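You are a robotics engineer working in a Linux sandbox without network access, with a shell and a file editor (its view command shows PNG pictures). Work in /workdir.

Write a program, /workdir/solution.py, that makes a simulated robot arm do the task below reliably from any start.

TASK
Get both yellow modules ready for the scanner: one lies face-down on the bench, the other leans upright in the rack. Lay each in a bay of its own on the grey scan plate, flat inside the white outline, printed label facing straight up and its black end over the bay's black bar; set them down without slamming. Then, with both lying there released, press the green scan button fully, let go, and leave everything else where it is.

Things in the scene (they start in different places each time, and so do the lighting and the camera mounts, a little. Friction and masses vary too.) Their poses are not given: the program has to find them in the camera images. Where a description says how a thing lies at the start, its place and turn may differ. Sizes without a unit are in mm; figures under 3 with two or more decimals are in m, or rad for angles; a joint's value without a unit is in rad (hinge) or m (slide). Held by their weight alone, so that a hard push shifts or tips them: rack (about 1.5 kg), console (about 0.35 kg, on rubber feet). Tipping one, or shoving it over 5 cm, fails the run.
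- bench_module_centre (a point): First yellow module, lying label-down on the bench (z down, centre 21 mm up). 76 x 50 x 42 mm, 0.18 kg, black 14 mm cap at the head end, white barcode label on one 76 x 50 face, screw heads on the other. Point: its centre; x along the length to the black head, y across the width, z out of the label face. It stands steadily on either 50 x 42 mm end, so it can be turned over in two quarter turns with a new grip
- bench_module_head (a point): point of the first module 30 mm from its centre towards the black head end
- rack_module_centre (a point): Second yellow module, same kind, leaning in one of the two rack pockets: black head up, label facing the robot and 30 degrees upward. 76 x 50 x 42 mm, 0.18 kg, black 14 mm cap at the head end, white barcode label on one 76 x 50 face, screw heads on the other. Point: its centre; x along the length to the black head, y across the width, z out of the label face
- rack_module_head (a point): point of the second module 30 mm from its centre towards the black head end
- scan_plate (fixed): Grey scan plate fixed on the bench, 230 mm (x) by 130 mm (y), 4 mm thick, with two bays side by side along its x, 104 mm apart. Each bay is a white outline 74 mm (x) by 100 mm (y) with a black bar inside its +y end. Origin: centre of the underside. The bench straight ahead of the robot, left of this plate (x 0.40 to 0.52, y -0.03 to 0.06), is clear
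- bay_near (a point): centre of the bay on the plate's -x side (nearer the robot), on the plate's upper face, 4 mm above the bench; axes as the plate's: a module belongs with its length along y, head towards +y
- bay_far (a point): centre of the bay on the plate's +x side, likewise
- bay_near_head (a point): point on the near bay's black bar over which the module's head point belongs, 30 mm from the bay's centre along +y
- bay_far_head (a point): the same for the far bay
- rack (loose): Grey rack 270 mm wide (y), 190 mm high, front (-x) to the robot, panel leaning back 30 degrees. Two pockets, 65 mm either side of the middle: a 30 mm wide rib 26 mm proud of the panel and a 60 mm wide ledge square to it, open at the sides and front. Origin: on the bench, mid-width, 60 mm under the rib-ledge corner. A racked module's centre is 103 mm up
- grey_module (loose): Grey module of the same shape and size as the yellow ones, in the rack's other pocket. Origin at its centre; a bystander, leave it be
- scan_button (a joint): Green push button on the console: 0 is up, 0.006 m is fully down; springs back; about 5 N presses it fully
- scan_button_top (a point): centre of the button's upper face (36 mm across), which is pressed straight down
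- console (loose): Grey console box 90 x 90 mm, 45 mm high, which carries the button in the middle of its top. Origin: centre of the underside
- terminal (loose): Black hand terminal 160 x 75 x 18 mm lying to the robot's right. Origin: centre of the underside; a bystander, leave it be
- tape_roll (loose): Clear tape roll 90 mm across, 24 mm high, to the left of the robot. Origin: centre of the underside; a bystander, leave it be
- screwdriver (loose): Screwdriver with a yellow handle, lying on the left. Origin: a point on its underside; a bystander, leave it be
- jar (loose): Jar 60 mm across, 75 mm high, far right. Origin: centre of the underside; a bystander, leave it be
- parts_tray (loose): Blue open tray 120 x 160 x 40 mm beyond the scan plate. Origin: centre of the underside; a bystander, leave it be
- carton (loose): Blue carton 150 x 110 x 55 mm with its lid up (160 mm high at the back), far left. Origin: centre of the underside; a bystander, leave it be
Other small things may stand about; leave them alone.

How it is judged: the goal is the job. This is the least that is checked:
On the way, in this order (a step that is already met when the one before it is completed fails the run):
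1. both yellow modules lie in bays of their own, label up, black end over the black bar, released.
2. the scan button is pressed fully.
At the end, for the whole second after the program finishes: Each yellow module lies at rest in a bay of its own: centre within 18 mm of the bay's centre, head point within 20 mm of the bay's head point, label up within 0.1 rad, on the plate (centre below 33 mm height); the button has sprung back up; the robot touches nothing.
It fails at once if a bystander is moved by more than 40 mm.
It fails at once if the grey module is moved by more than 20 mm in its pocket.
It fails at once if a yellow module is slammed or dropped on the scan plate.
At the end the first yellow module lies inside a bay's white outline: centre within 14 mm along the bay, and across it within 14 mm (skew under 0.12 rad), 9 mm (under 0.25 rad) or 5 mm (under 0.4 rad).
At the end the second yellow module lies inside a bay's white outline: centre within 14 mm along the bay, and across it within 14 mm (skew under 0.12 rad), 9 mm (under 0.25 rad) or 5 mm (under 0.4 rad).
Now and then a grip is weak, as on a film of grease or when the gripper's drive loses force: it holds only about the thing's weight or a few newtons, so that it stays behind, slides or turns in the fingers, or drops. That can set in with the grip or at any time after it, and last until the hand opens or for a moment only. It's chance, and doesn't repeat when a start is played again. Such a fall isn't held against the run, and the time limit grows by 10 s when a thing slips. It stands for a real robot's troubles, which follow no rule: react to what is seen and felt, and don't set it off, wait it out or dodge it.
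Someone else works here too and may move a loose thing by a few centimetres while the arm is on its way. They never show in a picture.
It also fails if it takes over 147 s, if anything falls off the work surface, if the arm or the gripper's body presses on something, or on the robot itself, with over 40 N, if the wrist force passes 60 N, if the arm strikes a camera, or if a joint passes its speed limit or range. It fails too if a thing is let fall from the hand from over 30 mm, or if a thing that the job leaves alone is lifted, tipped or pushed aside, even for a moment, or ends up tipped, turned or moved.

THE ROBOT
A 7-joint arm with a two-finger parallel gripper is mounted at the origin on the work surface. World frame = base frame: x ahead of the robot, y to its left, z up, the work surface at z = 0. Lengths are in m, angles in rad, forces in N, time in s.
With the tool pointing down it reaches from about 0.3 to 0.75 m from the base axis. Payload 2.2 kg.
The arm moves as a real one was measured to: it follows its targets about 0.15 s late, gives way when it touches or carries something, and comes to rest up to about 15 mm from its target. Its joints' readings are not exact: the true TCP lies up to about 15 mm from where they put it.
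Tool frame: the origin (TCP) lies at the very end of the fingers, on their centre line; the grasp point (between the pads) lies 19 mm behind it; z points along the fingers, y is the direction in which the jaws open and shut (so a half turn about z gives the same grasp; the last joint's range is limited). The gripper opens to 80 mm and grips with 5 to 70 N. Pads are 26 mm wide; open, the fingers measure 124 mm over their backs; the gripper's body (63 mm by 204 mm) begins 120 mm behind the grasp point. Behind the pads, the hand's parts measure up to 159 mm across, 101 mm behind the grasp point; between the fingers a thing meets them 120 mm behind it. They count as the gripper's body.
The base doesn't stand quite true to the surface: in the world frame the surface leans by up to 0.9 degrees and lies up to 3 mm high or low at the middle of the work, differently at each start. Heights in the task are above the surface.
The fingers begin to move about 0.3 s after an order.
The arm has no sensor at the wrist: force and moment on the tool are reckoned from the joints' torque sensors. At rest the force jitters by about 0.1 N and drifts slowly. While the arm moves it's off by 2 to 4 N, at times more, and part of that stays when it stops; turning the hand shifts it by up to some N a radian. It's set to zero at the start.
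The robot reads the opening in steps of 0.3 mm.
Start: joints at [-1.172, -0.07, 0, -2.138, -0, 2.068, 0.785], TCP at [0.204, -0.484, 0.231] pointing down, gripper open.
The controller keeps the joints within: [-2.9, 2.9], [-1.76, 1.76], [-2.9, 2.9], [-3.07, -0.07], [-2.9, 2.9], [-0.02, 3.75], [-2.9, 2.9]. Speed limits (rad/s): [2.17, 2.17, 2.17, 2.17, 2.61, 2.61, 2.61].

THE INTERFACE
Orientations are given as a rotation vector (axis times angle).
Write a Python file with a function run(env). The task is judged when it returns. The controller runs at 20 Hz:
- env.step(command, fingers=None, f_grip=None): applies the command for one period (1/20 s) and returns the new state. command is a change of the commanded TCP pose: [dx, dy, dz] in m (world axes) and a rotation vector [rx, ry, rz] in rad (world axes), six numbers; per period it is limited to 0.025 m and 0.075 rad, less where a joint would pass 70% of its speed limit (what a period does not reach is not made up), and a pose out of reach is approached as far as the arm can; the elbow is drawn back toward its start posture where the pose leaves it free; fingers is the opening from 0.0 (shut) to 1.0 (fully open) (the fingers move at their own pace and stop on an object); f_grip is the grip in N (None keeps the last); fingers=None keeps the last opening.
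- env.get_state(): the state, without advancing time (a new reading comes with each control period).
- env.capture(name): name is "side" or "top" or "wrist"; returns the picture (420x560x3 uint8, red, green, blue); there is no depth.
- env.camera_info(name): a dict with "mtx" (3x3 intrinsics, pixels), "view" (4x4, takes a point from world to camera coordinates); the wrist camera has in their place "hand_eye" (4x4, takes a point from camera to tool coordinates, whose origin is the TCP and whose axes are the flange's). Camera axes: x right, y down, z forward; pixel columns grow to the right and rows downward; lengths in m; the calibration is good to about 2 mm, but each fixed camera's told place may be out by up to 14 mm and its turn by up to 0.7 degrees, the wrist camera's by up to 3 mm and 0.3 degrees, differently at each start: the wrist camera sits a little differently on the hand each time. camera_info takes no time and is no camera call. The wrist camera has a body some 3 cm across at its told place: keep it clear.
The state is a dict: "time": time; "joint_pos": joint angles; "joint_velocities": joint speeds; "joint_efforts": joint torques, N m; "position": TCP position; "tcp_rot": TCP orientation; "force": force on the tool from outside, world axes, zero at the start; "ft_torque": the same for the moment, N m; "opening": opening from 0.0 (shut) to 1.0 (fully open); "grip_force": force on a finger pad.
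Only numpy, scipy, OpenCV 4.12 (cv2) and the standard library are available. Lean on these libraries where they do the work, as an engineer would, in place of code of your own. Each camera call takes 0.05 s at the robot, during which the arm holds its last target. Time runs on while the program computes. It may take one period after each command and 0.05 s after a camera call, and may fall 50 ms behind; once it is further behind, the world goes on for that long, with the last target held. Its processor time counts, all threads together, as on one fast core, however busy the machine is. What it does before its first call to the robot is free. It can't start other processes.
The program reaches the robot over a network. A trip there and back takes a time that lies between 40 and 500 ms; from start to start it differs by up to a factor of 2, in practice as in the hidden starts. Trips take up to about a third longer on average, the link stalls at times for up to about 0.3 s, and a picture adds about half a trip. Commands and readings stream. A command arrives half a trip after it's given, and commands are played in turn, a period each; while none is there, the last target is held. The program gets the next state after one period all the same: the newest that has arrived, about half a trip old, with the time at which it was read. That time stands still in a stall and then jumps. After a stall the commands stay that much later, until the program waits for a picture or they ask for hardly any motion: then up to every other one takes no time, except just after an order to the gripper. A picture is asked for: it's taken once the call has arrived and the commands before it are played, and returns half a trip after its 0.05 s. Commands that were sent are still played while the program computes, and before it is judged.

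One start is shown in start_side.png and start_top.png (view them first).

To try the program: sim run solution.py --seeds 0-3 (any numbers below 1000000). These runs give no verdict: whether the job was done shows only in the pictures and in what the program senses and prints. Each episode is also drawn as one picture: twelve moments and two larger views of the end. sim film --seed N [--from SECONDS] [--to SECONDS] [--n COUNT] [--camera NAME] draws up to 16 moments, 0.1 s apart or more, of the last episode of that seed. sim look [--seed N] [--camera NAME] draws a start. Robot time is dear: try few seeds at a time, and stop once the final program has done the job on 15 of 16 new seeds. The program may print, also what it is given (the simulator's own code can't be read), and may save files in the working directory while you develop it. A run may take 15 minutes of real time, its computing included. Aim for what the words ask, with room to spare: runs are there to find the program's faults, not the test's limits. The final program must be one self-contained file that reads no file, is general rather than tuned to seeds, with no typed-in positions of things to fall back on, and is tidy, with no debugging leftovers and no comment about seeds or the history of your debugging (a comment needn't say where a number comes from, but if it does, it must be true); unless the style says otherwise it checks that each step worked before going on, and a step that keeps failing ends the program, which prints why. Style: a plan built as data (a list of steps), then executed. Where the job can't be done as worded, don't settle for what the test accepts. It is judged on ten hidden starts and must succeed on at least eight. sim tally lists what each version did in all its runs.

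View /workdir/start_side.png

View /workdir/start_top.png

```bash
cd /workdir; ls -la; sim --help; sim run --help; sim look --help; sim film --help; nproc; python3 -V
```

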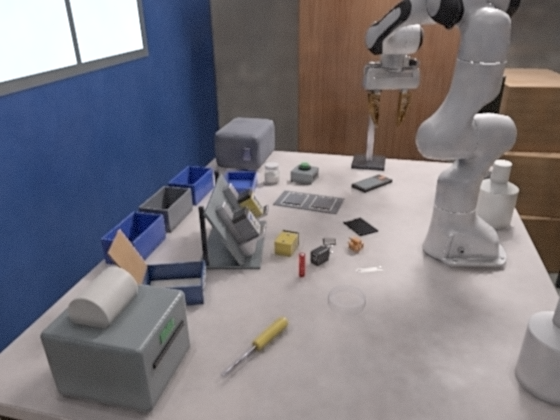

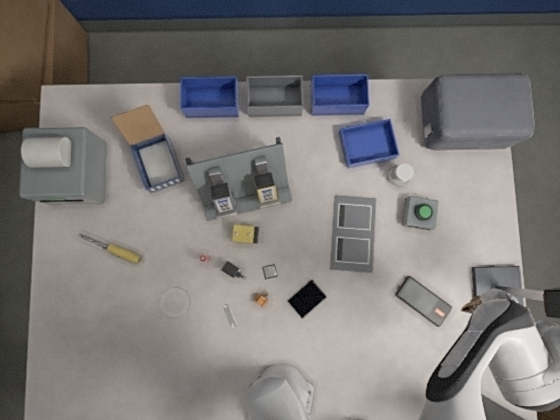

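```text
total 608
drwxr-xr-x  3 agent agent   4096 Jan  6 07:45 .
drwxr-xr-x 23 root  root    4096 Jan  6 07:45 ..
drwxr-xr-x  2 agent agent   4096 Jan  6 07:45 pics
-rw-r--r--  1 agent agent 300501 Jan  1  1970 start_side.png
-rw-r--r--  1 agent agent 303601 Jan  1  1970 start_top.png
usage: sim [-h] {run,look,film,tally} ...

positional arguments:
  {run,look,film,tally}

options:
  -h, --help            show this help message and exit
usage: sim run [-h] [--seeds SEEDS] [--film] program

positional arguments:
  program

options:
  -h, --help     show this help message and exit
  --seeds SEEDS
  --film
usage: sim look [-h] [--seed SEED] [--camera CAMERA]

options:
  -h, --help       show this help message and exit
  --seed SEED
  --camera CAMERA
usage: sim film [-h] [--seed SEED] [--from START] [--to STOP] [--n N]
                [--camera CAMERA]

options:
  -h, --help       show this help message and exit
  --seed SEED
  --from START
  --to STOP
  --n N
  --camera CAMERA
4
Python 3.13.15
```

```bash
cd /workdir; for s in 0 1 2 3 4 5; do sim look --seed $s --camera top; done; sim look --seed 0 --camera wrist; sim look --seed 0; ls pics; sim tally; python3 -c "import cv2,scipy,numpy;print(cv2.__version__,scipy.__version__,numpy.__version__)"; pip list 2>/dev/null
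```

```text
picture: /workdir/pics/look_1.png
picture: /workdir/pics/look_2.png
picture: /workdir/pics/look_3.png
picture: /workdir/pics/look_4.png
picture: /workdir/pics/look_5.png
picture: /workdir/pics/look_6.png
picture: /workdir/pics/look_7.png
picture: /workdir/pics/look_8.png
look_1.png
look_2.png
look_3.png
look_4.png
look_5.png
look_6.png
look_7.png
look_8.png
no runs yet
4.12.0 1.16.1 2.3.5
```

```bash
cd /workdir; python3 -c "
import cv2,numpy as np
im=[cv2.imread(f'pics/look_{i}.png') for i in range(1,9)]
print([i.shape for i in im])
cv2.imwrite('m.png',np.vstack([np.hstack(im[0:3]),np.hstack(im[3:6])]))
"
```

View /workdir/m.png

View /workdir/pics/look_7.png

View /workdir/pics/look_8.png

```text
[(420, 560, 3), (420, 560, 3), (420, 560, 3), (420, 560, 3), (420, 560, 3), (420, 560, 3), (420, 560, 3), (420, 560, 3)]
```

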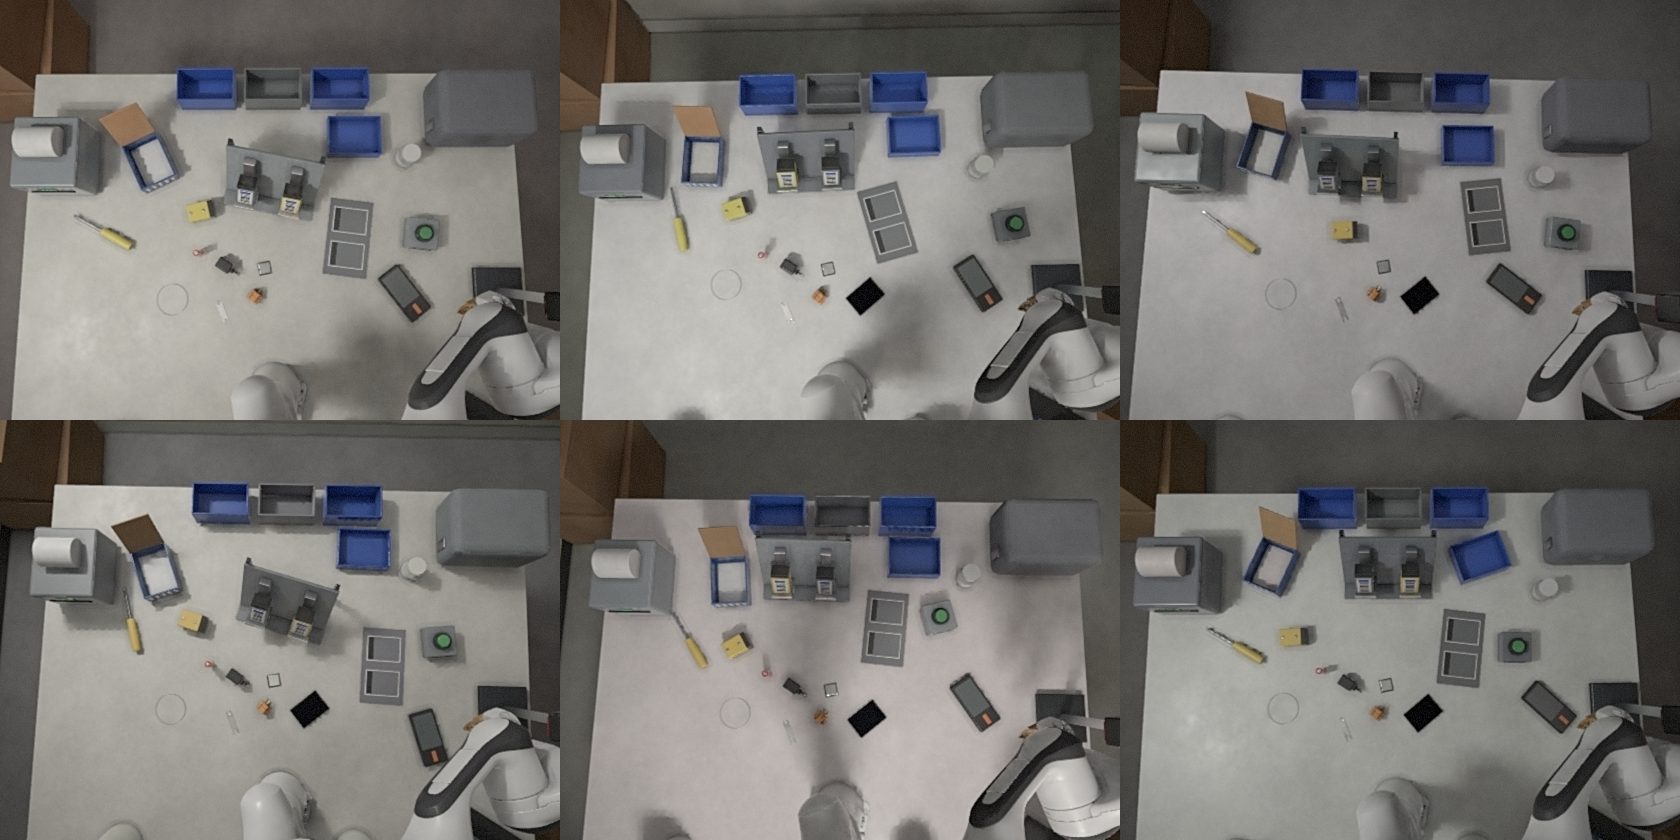

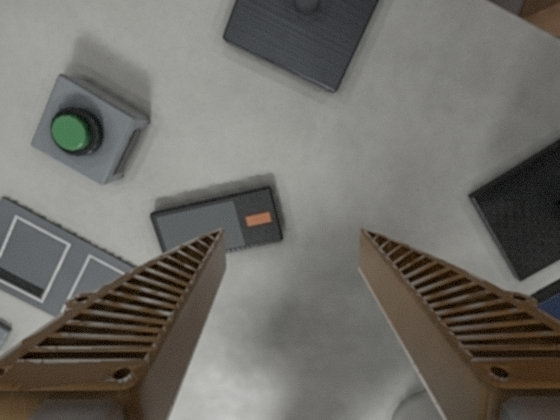

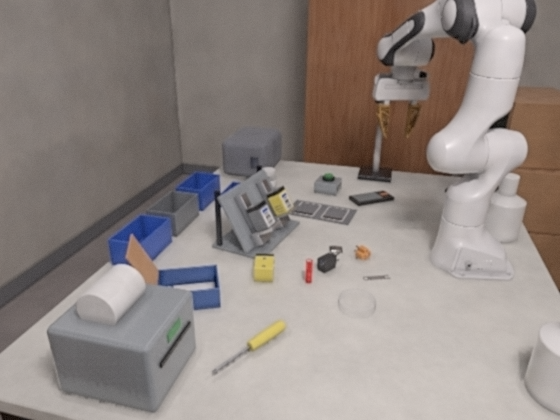

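```bash
cd /workdir; mkdir -p d; cat > probe0.py <<'E'
import numpy as np, cv2, pickle, time
def run(env):
    np.set_printoptions(precision=4,suppress=True)
    s=env.get_state(); print(s)
    out={}
    for n in ['side','top','wrist']:
        i=env.camera_info(n); print(n,i)
        im=env.capture(n); out[n]=(im,i); print(env.get_state()['time'])
    out['s']=s
    pickle.dump(out,open(f'/workdir/d/p0_{int(time.time()*1000)%100000000}.pkl','wb'))
    print([a for a in dir(env)])
E
sim run probe0.py --seeds 0; ls d; sim tally
```

```text
seed 0: ran (2.84 s)
  peaks (forces smoothed over 0.04 s; joint_speed as a share of its limit): {'wrist_N': 0.05, 'joint_speed': 0.0}
  printed:
    {'time': 0.0, 'joint_pos': array([-1.172 , -0.0712,  0.    , -2.1408,  0.    ,  2.068 ,  0.785 ]), 'joint_velocities': array([-0.0027, -0.0006, -0.0021, -0.0003,  0.001 ,  0.004 ,  0.0005]), 'joint_efforts': array([ -0.1055, -27.843 ,  -0.1372,  23.07  ,   0.5669,   2.4906,
             0.0269]), 'position': array([ 0.2035, -0.4829,  0.2304]), 'tcp_rot': array([-2.6167,  1.7369,  0.0021]), 'force': array([0., 0., 0.]), 'ft_torque': array([-0.0034, -0.0022, -0.0051]), 'grip_force': 0.0, 'opening': 0.9980621118012422}
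    side {'mtx': array([[451.6957,   0.    , 281.2809],
           [  0.    , 451.6957, 205.8984],
           [  0.    ,   0.    ,   1.    ]]), 'view': array([[-0.9676, -0.2516,  0.0207,  0.4965],
           [-0.1243,  0.4034, -0.9065,  0.1495],
           [ 0.2197, -0.8798, -0.4216,  1.2988],
           [ 0.    ,  0.    ,  0.    ,  1.    ]])}
    0.35
    top {'mtx': array([[408.2128,   0.    , 278.1512],
           [  0.    , 408.2128, 206.2363],
           [  0.    ,   0.    ,   1.    ]]), 'view': array([[-0.013 , -0.9999, -0.007 , -0.0074],
           [-0.9929,  0.0138, -0.1183,  0.5295],
           [ 0.1183,  0.0054, -0.993 ,  1.1847],
           [ 0.    ,  0.    ,  0.    ,  1.    ]])}
    0.8667
    wrist {'mtx': array([[324.5222,   0.    , 281.0894],
           [  0.    , 324.5222, 206.0991],
           [  0.    ,   0.    ,   1.    ]]), 'hand_eye': array([[ 0.0003, -0.9733, -0.2296,  0.0675],
           [ 1.    ,  0.0002,  0.0003, -0.0051],
           [-0.0002, -0.2296,  0.9733, -0.1848],
           [ 0.    ,  0.    ,  0.    ,  1.    ]])}
    1.4
    ['MotionError', '__class__', '__delattr__', '__dict__', '__dir__', '__doc__', '__eq__', '__format__', '__ge__', '__getattribute__', '__getstate__', '__gt__', '__hash__', '__init__', '__init_subclass__', '__le__', '__lt__', '__module__', '__ne__', '__new__', '__reduce__', '__reduce_ex__', '__repr__', '__setattr__', '__sizeof__', '__str__', '__subclasshook__', '__weakref__', 'camera_info', 'capture', 'get_state', 'step']
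1 run
p0_21650900.pkl
version 1, probe0.py: 1 runs, on seeds 0; peak wrist force 0 N, highest fall 0 mm, largest shift of a thing to be left alone 0 mm
The program as it stands hasn't run.
```

```bash
cd /workdir; cat > kin.py <<'E'
import numpy as np
from scipy.spatial.transform import Rotation as Rot
DH=[(0,.333,0),(0,0,-np.pi/2),(0,.316,np.pi/2),(.0825,0,np.pi/2),(-.0825,.384,-np.pi/2),(0,0,np.pi/2),(.088,0,np.pi/2)]
def frames(q):
    T=np.eye(4);o=[]
    for (a,d,al),t in zip(DH,q):
        ca,sa,c,s=np.cos(al),np.sin(al),np.cos(t),np.sin(t)
        T=T@np.array([[c,-s,0,a],[s*ca,c*ca,-sa,-d*sa],[s*sa,c*sa,ca,d*ca],[0,0,0,1]]);o.append(T)
    return o
E
python3 -c "
from kin import *
import pickle,glob,cv2
np.set_printoptions(precision=4,suppress=True)
o=pickle.load(open(glob.glob('d/p0*')[0],'rb'));s=o['s']
F=frames(s['joint_pos'])[-1]
T=np.eye(4);T[:3,:3]=Rot.from_rotvec(s['tcp_rot']).as_matrix();T[:3,3]=s['position']
print(np.linalg.inv(F)@T)
for n in ['top','side']: print(np.linalg.inv(o[n][1]['view']))
im=o['top'][0]
cv2.imwrite('m.png',cv2.resize(im[90:330,100:460,::-1],None,fx=4,fy=4,interpolation=cv2.INTER_CUBIC))
V=o['top'][1]['view'];K=o['top'][1]['mtx'];C=np.linalg.inv(V)
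def bp(u,v,z):
    d=C[:3,:3]@np.linalg.inv(K)@[u,v,1];return C[:3,3]+d*(z-C[2,3])/d[2]
for n,u,v,z in [('mod',200,210,.04),('rackm',291,203,.11),('plate',348,238,0),('btn',424,233,.06),('bat',197,253,.05),('chg',228,264,.02),('sq',264,268,.01),('or',256,296,.02),('blk',305,296,0.005)]: print(n,bp(u,v,z))
"
```

View /workdir/m.png

```text
[[ 0.7074  0.7068 -0.     -0.    ]
 [-0.7068  0.7074 -0.     -0.    ]
 [-0.      0.      1.      0.3123]
 [ 0.      0.      0.      1.    ]]
[[-0.013  -0.9929  0.1183  0.3854]
 [-0.9999  0.0138  0.0054 -0.0211]
 [-0.007  -0.1183 -0.993   1.2389]
 [ 0.      0.      0.      1.    ]]
[[-0.9676 -0.1243  0.2197  0.2136]
 [-0.2516  0.4034 -0.8798  1.2072]
 [ 0.0207 -0.9065 -0.4216  0.6728]
 [ 0.      0.      0.      1.    ]]
mod [0.5203 0.2167 0.04  ]
rackm [ 0.5286 -0.0509  0.11  ]
plate [ 0.4334 -0.2244  0.    ]
btn [ 0.4425 -0.4335  0.06  ]
bat [0.3939 0.2223 0.05  ]
chg [0.3606 0.1362 0.02  ]
sq [0.3472 0.0301 0.01  ]
or [0.2666 0.0539 0.02  ]
blk [ 0.2634 -0.0905  0.005 ]
```

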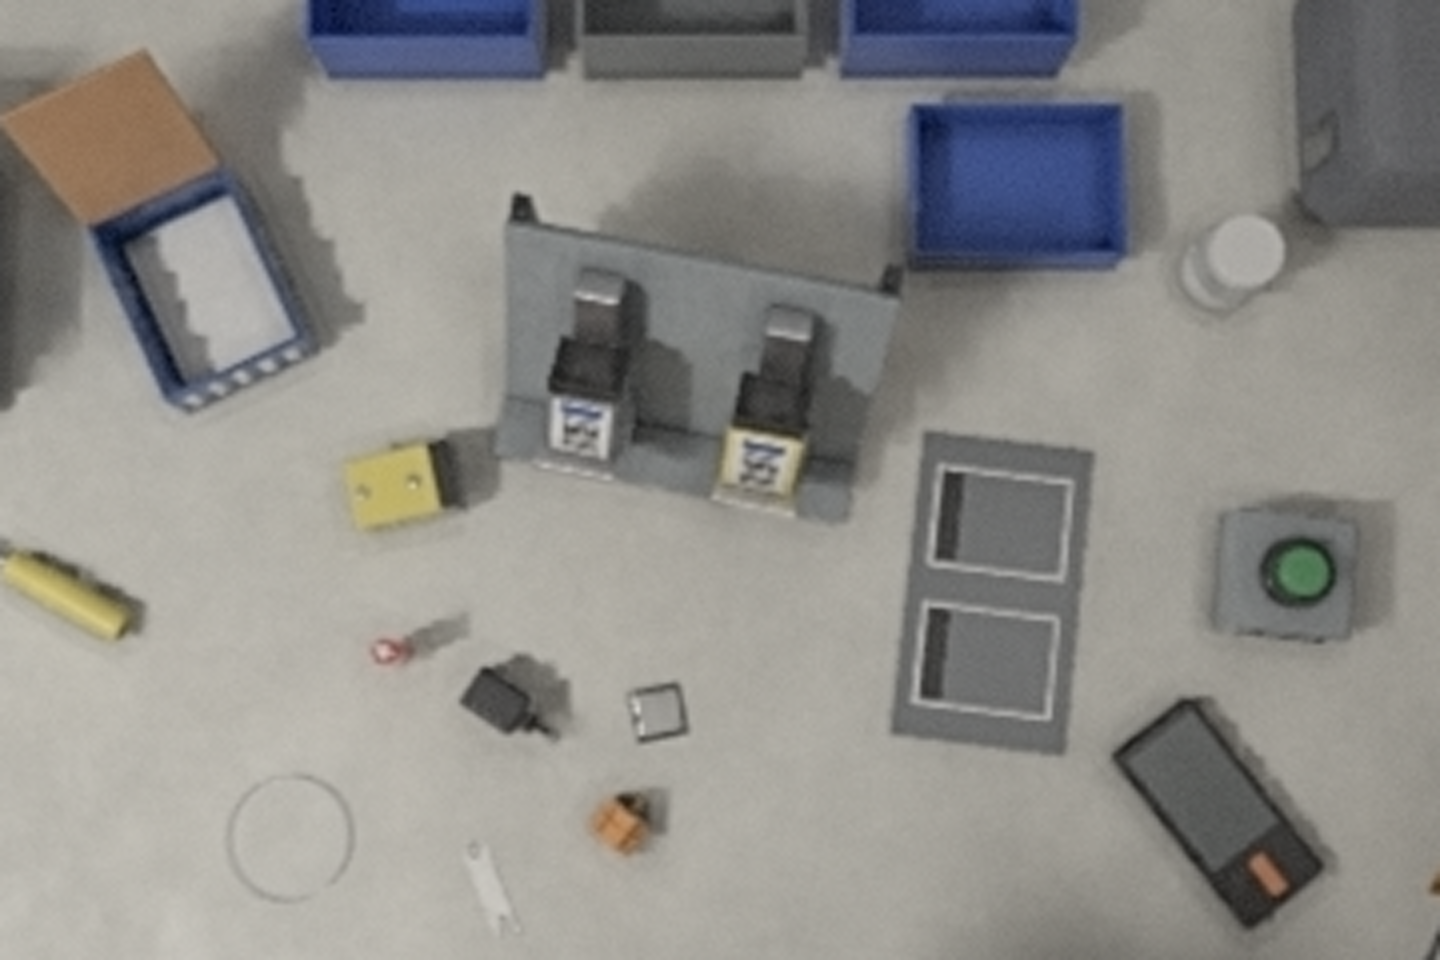

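```bash
cd /workdir; cat > probe1.py <<'E'
import numpy as np, cv2, pickle, time
from scipy.spatial.transform import Rotation as Rot
def ori(yaw,tilt=0,az=0):
    # hand leans by tilt towards azimuth az
    R=Rot.from_euler('z',yaw,degrees=True)*Rot.from_euler('x',180,degrees=True)
    a=np.radians(az)
    return Rot.from_rotvec(np.radians(tilt)*np.array([-np.sin(a),np.cos(a),0]))*R
def run(env):
    s=env.get_state(); log=[]; pics=[]
    C=[s['position'].copy(),Rot.from_rotvec(s['tcp_rot'])]
    def step(d,f=None):
        s=env.step(d,fingers=f); C[0]=C[0]+d[:3]; C[1]=Rot.from_rotvec(d[3:])*C[1]
        log.append((s,C[0].copy(),C[1].as_rotvec(),f)); return s
    def hold(n,f=None):
        for _ in range(n): s=step(np.zeros(6),f)
        return s
    def move(p,R,v=.25,w=.8):
        dp=np.array(p)-C[0]; dr=(R*C[1].inv()).as_rotvec()
        n=int(max(np.linalg.norm(dp)/v,np.linalg.norm(dr)/w,.3)*1.5*20)
        u=np.linspace(0,1,n+1); u=3*u**2-2*u**3
        for k in np.diff(u): step(np.r_[dp*k,dr*k])
        s=hold(24)
        print(round(s['time'],2),'err',np.round((s['position']-p)*1e3,1),np.round(np.degrees((Rot.from_rotvec(s['tcp_rot'])*R.inv()).as_rotvec()),2),'q',np.round(s['joint_pos'],2),'F',np.round(s['force'],1))
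    def snap(name,cams=('wrist',)):
        for c in cams:
            im=env.capture(c); pics.append((name,c,im,env.get_state(),env.camera_info(c)))
    snap('start',('top','side','wrist'))
    move([.42,-.43,.16],ori(-45)); snap('btn')
    hold(25,0.); snap('btnclosed'); hold(25,1.)
    move([.43,-.22,.18],ori(0)); snap('plate')
    move([.42,-.22,.10],ori(0)); snap('plate2')
    move([.42,-.1,.22],ori(0));
    move([.47,-.045,.18],ori(-10,35,170)); snap('rack',('wrist','side'))
    move([.495,-.05,.16],ori(-10,35,170)); snap('rack2')
    move([.45,0,.25],ori(0)); snap('mid')
    move([.50,.22,.20],ori(60)); snap('mod0')
    move([.51,.27,.10],ori(100,45,100)); snap('mod1',('wrist','side','top'))
    move([.48,.22,.25],ori(45));
    move([.42,.0,.25],ori(-45));
    move([.42,.0,.15],ori(-90,45,-90)); snap('st1',('wrist','side'))
    move([.42,.0,.15],ori(-90,45,90)); snap('st2',('wrist','side'))
    move([.40,-.22,.15],ori(-90,45,-90)); snap('pl',('wrist','side'))
    pickle.dump((log,pics),open('/workdir/d/p1.pkl','wb'))
E
sim run probe1.py --seeds 0
```

```text
seed 0: ran (56.34 s, 0.06 s of it while the program computed)
  peaks (forces smoothed over 0.04 s; joint_speed as a share of its limit): {'wrist_N': 2.47, 'joint_speed': 0.69}
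  printed:
    4.0 err [-2.5  5.5  0.4] [ 0.71 -0.2  -0.43] q [-0.92  0.21  0.13 -1.97 -0.02  2.17  0.79] F [-3.6  1.4 -0.5]
    10.24 err [-2.9 -2.5 -1.4] [-0.05  1.52 -0.58] q [-0.61 -0.12  0.14 -2.33  0.    2.19  0.32] F [-5.9 -4.1 -0.7]
    12.42 err [-2.4  0.8 -2.9] [ 0.48  0.72 -0.81] q [-0.57 -0.02  0.08 -2.46  0.    2.42  0.31] F [-5.6 -1.4 -2. ]
    15.18 err [ 3.2 -4.9 -0.4] [-0.75 -0.78  0.78] q [-0.37 -0.35  0.13 -2.46  0.04  2.13  0.5 ] F [-6.8 -4.  -1.4]
    17.53 err [-4.8 -1.8 -2.1] [-0.55  1.39  0.96] q [-0.23 -0.48  0.22 -2.99  0.16  3.1   0.77] F [-5.2 -1.9 -5. ]
    20.19 err [-5.9  0.1 -3.7] [0.   1.25 0.56] q [-0.27 -0.31  0.24 -2.93  0.16  3.21  0.77] F [-4.5  0.  -2. ]
    23.11 err [ 2.1  0.4 -1.4] [ 0.4  -1.3  -0.74] q [-0.18 -0.33  0.17 -2.36  0.07  2.06  0.74] F [-5.5 -1.8 -1.1]
    26.92 err [-6.4 -1.6  0.5] [ 0.56  0.62 -1.13] q [ 0.24  0.01  0.17 -2.13  0.01  2.13  0.16] F [-9.  -9.8 -1.8]
    30.75 err [ 0.9 -0.8 -1.5] [ 1.5  -0.88 -0.09] q [ 0.8   0.6  -0.02 -1.65 -0.61  1.73  0.1 ] F [-4.2 -8.   2.6]
    36.07 err [ 0.3 -5.8 -1.3] [-1.36  0.81  0.92] q [ 0.59 -0.06 -0.16 -2.08 -0.03  1.99  0.43] F [-7.3 -7.4 -1.3]
    40.16 err [-2.2 -0.  -1.7] [0.31 1.65 0.69] q [ 0.08 -0.39 -0.08 -2.41 -0.03  1.99  1.58] F [-2.8  3.8 -0.7]
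    43.42 err [-2.6 -4.5 -4.7] [-2.    0.41 -0.37] q [-0.21 -0.01 -0.22 -2.42  0.72  1.93  1.5 ] F [ 1.6 -1.4  3.2]
    48.58 err [ 3.1  1.6 -3.7] [ 6.56 -0.08  1.23] q [-1.   -0.35  1.37 -2.48 -0.36  2.17  2.89] F [ 1.7 -0.9 -3.8]
    53.71 err [-0.1 -1.9 -1.9] [ 3.31  0.34 -0.74] q [-0.88  0.37  0.03 -1.91  0.51  1.58  1.33] F [ 1.3 -1.8  1.9]
seed 0 drawn, picture: /workdir/pics/film_2_0.png
1 run
```

```bash
cd /workdir; cat > show.py <<'E'
import cv2,numpy as np
def montage(ims,cols=3,f='m.png',labels=None,scale=1):
    ims=[np.ascontiguousarray(i[:,:,::-1]) for i in ims]
    if scale!=1: ims=[cv2.resize(i,None,fx=scale,fy=scale,interpolation=cv2.INTER_CUBIC) for i in ims]
    if labels:
        for i,l in zip(ims,labels): cv2.putText(i,str(l),(5,18),0,.55,(0,0,255),2)
    while len(ims)%cols: ims.append(ims[0]*0)
    cv2.imwrite(f,np.vstack([np.hstack(ims[i:i+cols]) for i in range(0,len(ims),cols)]))
E
python3 -c "
from show import *
import pickle
log,pics=pickle.load(open('d/p1.pkl','rb'))
w=[p for p in pics if p[1]=='wrist'][1:]
montage([p[2] for p in w[:9]],3,'m.png',[p[0] for p in w[:9]])
w=[p for p in pics[3:] if p[1]!='wrist']
montage([p[2] for p in w],3,'m2.png',[p[0] for p in w])
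"; python3 -c "import matplotlib"
```

View /workdir/m.png

View /workdir/m2.png

```text
Traceback (most recent call last):
  File "<string>", line 1, in <module>
    import matplotlib
ModuleNotFoundError: No module named 'matplotlib'
```

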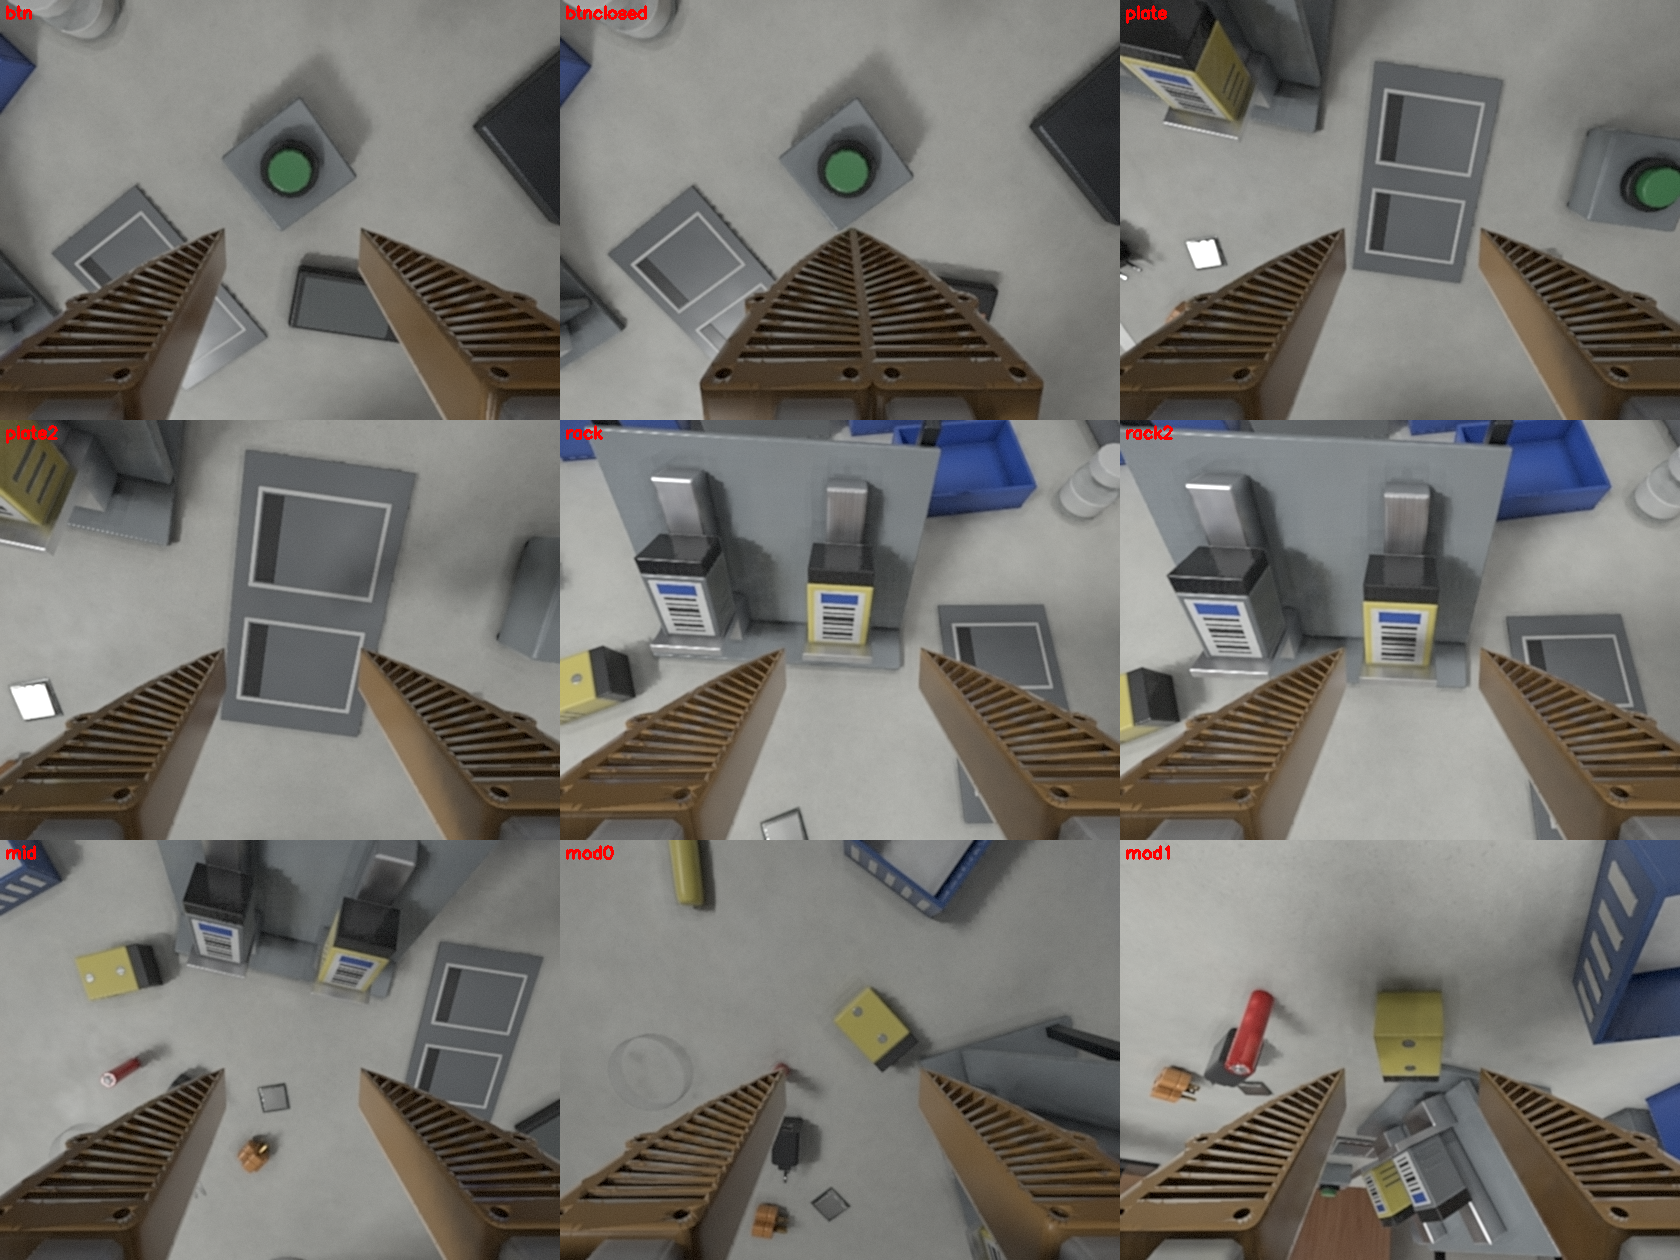

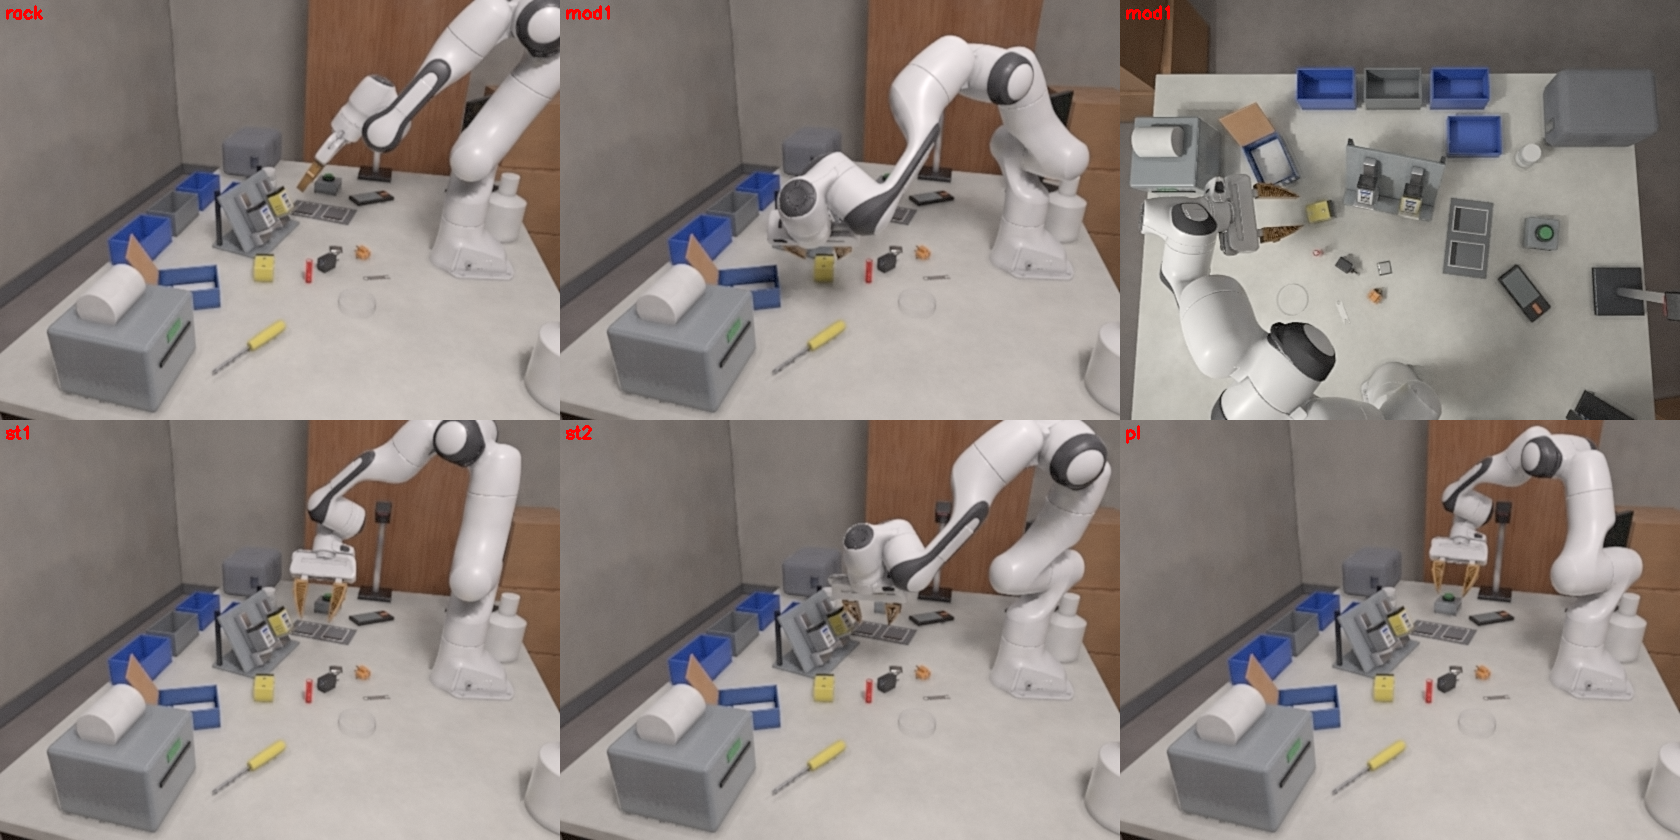

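```bash
cd /workdir; cat >> show.py <<'E'
def plot(t,groups,f='m.png',W=1700,H=230):
    out=[]
    cols=[(0,0,220),(0,160,0),(220,0,0),(0,140,200),(160,0,160),(140,140,0),(0,0,0)]
    t=np.asarray(t)
    for name,Y in groups:
        Y=np.asarray(Y,float).reshape(len(t),-1); im=np.full((H,W,3),255,np.uint8)
        lo,hi=np.nanmin(Y),np.nanmax(Y); hi+=1e-9
        X=lambda t_:(50+(t_-t[0])/(t[-1]-t[0])*(W-60))
        y=lambda v:H-15-(v-lo)/(hi-lo)*(H-30)
        st=max(1,int((t[-1]-t[0])/30))
        for k in range(int(t[0])+1,int(t[-1])+1,st):
            cv2.line(im,(int(X(k)),0),(int(X(k)),H),(225,225,225)); cv2.putText(im,str(k),(int(X(k)),H-3),0,.35,(0,0,0))
        for v in np.linspace(lo,hi,6):
            cv2.line(im,(50,int(y(v))),(W,int(y(v))),(225,225,225)); cv2.putText(im,'%.3g'%v,(2,int(y(v))+4),0,.38,(0,0,0))
        for j in range(Y.shape[1]): cv2.polylines(im,[np.c_[X(t),y(Y[:,j])].astype(np.int32)],False,cols[j%7],1,cv2.LINE_AA)
        cv2.putText(im,name,(60,14),0,.5,(0,0,0)); out.append(im)
    cv2.imwrite(f,np.vstack(out))
E
python3 -c "
from show import *
from kin import *
import pickle
np.set_printoptions(precision=3,suppress=True,linewidth=200)
log,pics=pickle.load(open('d/p1.pkl','rb'))
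log=log[:680]
t=np.array([l[0]['time'] for l in log]);P=np.array([l[0]['position'] for l in log]);C=np.array([l[1] for l in log]);F=np.array([l[0]['force'] for l in log])
Rm=Rot.from_rotvec([l[0]['tcp_rot'] for l in log]);Rc=Rot.from_rotvec([l[2] for l in log])
for lag in range(4,12):
    print(lag,np.std(P[lag:]-C[:-lag]))
lag=7
Cl=np.vstack([C[:1]]*lag+[C[:-lag]]);idx=np.maximum(np.arange(len(t))-lag,0)
plot(t,[('pos',np.c_[P,C]),('err mm',np.clip((P-Cl)*1e3,-15,15)),('rot',np.clip(np.degrees((Rm*Rc[idx].inv()).as_rotvec()),-3,3)),('F',F),('open',[l[0]['opening'] for l in log])])
print(np.diff(t)[:100])
"; cat > ns.py <<'E'
from kin import *
import pickle
np.set_printoptions(precision=2,suppress=True,linewidth=200)
log,pics=pickle.load(open('d/p1.pkl','rb'))
TOOL=np.eye(4);TOOL[:3,:3]=Rot.from_euler('z',-np.pi/4).as_matrix();TOOL[2,3]=.3123
q0=np.array([-1.172,-0.07,0,-2.138,0,2.068,.785])
def fj(q):
    F=frames(q);T=F[-1]@TOOL
    z=np.array([f[:3,2] for f in F]);o=np.array([f[:3,3] for f in F])
    return T,np.vstack([np.cross(z,T[:3,3]-o).T,z.T])
Q=np.array([l[0]['joint_pos'] for l in log])
for name,W in [('all',np.ones(7)),('no1',np.r_[0,np.ones(6)]),('no17',np.r_[0,np.ones(5),0]),('q3',np.eye(7)[2])]:
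  for k in [0,.002,.005,.01,.02,.05,.1]:
    q=q0.copy();S=[]
    for s,p,r,f in log[:760]:
        for it in range(2):
            T,J=fj(q);e=np.r_[p-T[:3,3],(Rot.from_rotvec(r)*Rot.from_matrix(T[:3,:3]).inv()).as_rotvec()]
            Jp=np.linalg.pinv(J);q=q+Jp@e+(k*(np.eye(7)-Jp@J)@(W*(q0-q)) if it==0 else 0)
        S.append(q)
    S=np.array(S);print(name,k,np.sqrt(np.mean((S[:-7]-Q[7:760])**2,0)))
print(Q[::15])
E
python3 ns.py
```

View /workdir/m.png

```text
4 0.015494181712127809
5 0.013362121592001399
6 0.011242979137620212
7 0.009183230831348154
8 0.007276506504049338
9 0.005723390513797658
10 0.004910936200398357
11 0.005215387814910073
[0.067 0.058 0.033 0.067 0.042 0.033 0.067 0.033 0.058 0.058 0.05  0.025 0.042 0.067 0.05  0.058 0.025 0.083 0.058 0.025 0.075 0.042 0.042 0.058 0.05  0.058 0.033 0.05  0.058 0.042 0.058 0.025 0.083
 0.05  0.042 0.058 0.05  0.042 0.05  0.05  0.05  0.033 0.067 0.058 0.042 0.05  0.058 0.05  0.025 0.042 0.083 0.583 0.042 0.058 0.05  0.05  0.042 0.042 0.058 0.058 0.042 0.05  0.033 0.075 0.033 0.058
 0.05  0.05  0.058 0.05  0.033 0.05  0.058 0.05  0.058 0.05  0.617 0.05  0.058 0.05  0.05  0.05  0.033 0.067 0.05  0.042 0.033 0.075 0.05  0.033 0.042 0.067 0.05  0.033 0.058 0.058 0.05  0.05  0.033
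 0.075]
all 0 [0.56 0.1  0.57 0.06 0.25 0.1  0.17]
all 0.002 [0.5  0.09 0.51 0.06 0.22 0.09 0.15]
all 0.005 [0.47 0.08 0.48 0.06 0.21 0.09 0.13]
all 0.01 [0.46 0.08 0.47 0.06 0.19 0.09 0.12]
all 0.02 [0.47 0.09 0.48 0.06 0.18 0.09 0.11]
all 0.05 [0.49 0.09 0.49 0.06 0.17 0.08 0.11]
all 0.1 [0.5  0.1  0.5  0.06 0.17 0.08 0.11]
no1 0 [0.56 0.1  0.57 0.06 0.25 0.1  0.17]
no1 0.002 [0.36 0.07 0.37 0.06 0.18 0.09 0.12]
no1 0.005 [0.21 0.06 0.23 0.06 0.13 0.08 0.09]
no1 0.01 [0.11 0.06 0.12 0.05 0.08 0.07 0.07]
no1 0.02 [0.06 0.06 0.06 0.05 0.07 0.07 0.07]
no1 0.05 [0.11 0.06 0.1  0.05 0.07 0.07 0.07]
no1 0.1 [0.15 0.06 0.13 0.05 0.08 0.07 0.08]
no17 0 [0.56 0.1  0.57 0.06 0.25 0.1  0.17]
no17 0.002 [0.36 0.07 0.38 0.06 0.19 0.09 0.13]
no17 0.005 [0.22 0.06 0.24 0.06 0.14 0.08 0.1 ]
no17 0.01 [0.12 0.06 0.13 0.05 0.09 0.07 0.08]
no17 0.02 [0.06 0.06 0.06 0.05 0.07 0.07 0.07]
no17 0.05 [0.09 0.06 0.08 0.05 0.08 0.07 0.08]
no17 0.1 [0.13 0.06 0.12 0.05 0.09 0.07 0.09]
q3 0 [0.56 0.1  0.57 0.06 0.25 0.1  0.17]
q3 0.002 [0.42 0.07 0.43 0.06 0.2  0.09 0.14]
q3 0.005 [0.29 0.06 0.31 0.06 0.16 0.09 0.11]
q3 0.01 [0.18 0.06 0.19 0.06 0.11 0.08 0.09]
q3 0.02 [0.1  0.06 0.1  0.05 0.07 0.07 0.07]
q3 0.05 [0.1  0.06 0.08 0.05 0.07 0.07 0.07]
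q3 0.1 [0.13 0.06 0.12 0.05 0.09 0.07 0.09]
[[-1.17 -0.07  0.   -2.14 -0.    2.07  0.78]
 [-1.15 -0.06  0.03 -2.14  0.    2.07  0.78]
 [-0.98  0.14  0.14 -2.04 -0.    2.17  0.79]
 [-0.94  0.21  0.14 -1.97 -0.02  2.17  0.79]
 [-0.9   0.21  0.11 -1.97 -0.02  2.17  0.79]
 [-0.88  0.21  0.09 -1.97 -0.02  2.17  0.79]
 [-0.87  0.21  0.07 -1.97 -0.02  2.17  0.79]
 [-0.85  0.21  0.06 -1.97 -0.02  2.17  0.79]
 [-0.8   0.16  0.08 -2.04 -0.02  2.17  0.69]
 [-0.66 -0.09  0.16 -2.3   0.    2.18  0.37]
 [-0.62 -0.12  0.15 -2.33  0.    2.19  0.32]
 [-0.59 -0.12  0.11 -2.35  0.    2.21  0.32]
 [-0.57 -0.02  0.09 -2.46  0.    2.42  0.31]
 [-0.56 -0.02  0.07 -2.46  0.    2.42  0.31]
 [-0.44 -0.25  0.13 -2.46  0.03  2.22  0.43]
 [-0.39 -0.35  0.14 -2.46  0.04  2.13  0.5 ]
 [-0.36 -0.35  0.11 -2.46  0.04  2.13  0.5 ]
 [-0.25 -0.47  0.13 -2.81  0.12  2.7   0.65]
 [-0.23 -0.48  0.22 -2.99  0.16  3.1   0.77]
 [-0.23 -0.48  0.22 -2.99  0.16  3.1   0.77]
 [-0.27 -0.31  0.24 -2.93  0.16  3.21  0.77]
 [-0.27 -0.31  0.24 -2.93  0.16  3.21  0.77]
 [-0.27 -0.41  0.24 -2.75  0.14  2.76  0.76]
 [-0.21 -0.34  0.2  -2.37  0.08  2.07  0.74]
 [-0.15 -0.33  0.13 -2.36  0.06  2.06  0.74]
 [-0.13 -0.33  0.13 -2.36  0.06  2.06  0.74]
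 [ 0.05 -0.21  0.16 -2.3   0.05  2.09  0.52]
 [ 0.2  -0.02  0.19 -2.16  0.02  2.13  0.22]
 [ 0.24  0.01  0.17 -2.13  0.01  2.13  0.16]
 [ 0.29  0.02  0.13 -2.12 -0.01  2.13  0.16]
 [ 0.41  0.19  0.13 -1.98 -0.24  2.02  0.18]
 [ 0.67  0.52  0.1  -1.72 -0.57  1.78  0.16]
 [ 0.79  0.6  -0.   -1.65 -0.61  1.73  0.1 ]
 [ 0.86  0.6  -0.09 -1.65 -0.58  1.73  0.08]
 [ 0.82  0.44 -0.16 -1.7  -0.39  1.74  0.15]
 [ 0.7   0.1  -0.2  -1.93 -0.14  1.89  0.33]
 [ 0.63 -0.06 -0.2  -2.07 -0.03  1.99  0.42]
 [ 0.59 -0.06 -0.16 -2.08 -0.03  1.99  0.43]
 [ 0.54 -0.08 -0.13 -2.09 -0.03  1.99  0.48]
 [ 0.43 -0.19 -0.13 -2.22 -0.03  1.99  0.82]
 [ 0.26 -0.32 -0.13 -2.34 -0.03  1.99  1.26]
 [ 0.12 -0.38 -0.11 -2.4  -0.03  1.99  1.54]
 [ 0.09 -0.39 -0.08 -2.41 -0.03  1.99  1.58]
 [ 0.07 -0.39 -0.07 -2.41 -0.03  1.99  1.58]
 [ 0.01 -0.3  -0.15 -2.42  0.18  2.    1.58]
 [-0.09 -0.09 -0.27 -2.42  0.57  1.97  1.52]
 [-0.18 -0.01 -0.26 -2.42  0.72  1.93  1.5 ]
 [-0.25 -0.01 -0.18 -2.42  0.72  1.93  1.5 ]
 [-0.26 -0.05 -0.11 -2.42  0.67  1.98  1.57]
 [-0.21 -0.24  0.13 -2.55  0.26  2.24  2.09]
 [-0.22 -0.23  0.48 -2.56 -0.37  2.22  2.82]
 [-0.97 -0.32  1.34 -2.48 -0.37  2.17  2.89]
 [-1.   -0.35  1.37 -2.48 -0.36  2.17  2.89]
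 [-1.   -0.35  1.35 -2.48 -0.35  2.17  2.89]
 [-0.77 -0.36  0.81 -2.58 -0.12  2.29  2.47]
 [-0.65 -0.23  0.22 -2.51  0.26  2.22  1.78]
 [-0.78  0.21 -0.01 -2.07  0.48  1.75  1.38]
 [-0.86  0.37  0.01 -1.91  0.51  1.58  1.33]]
```

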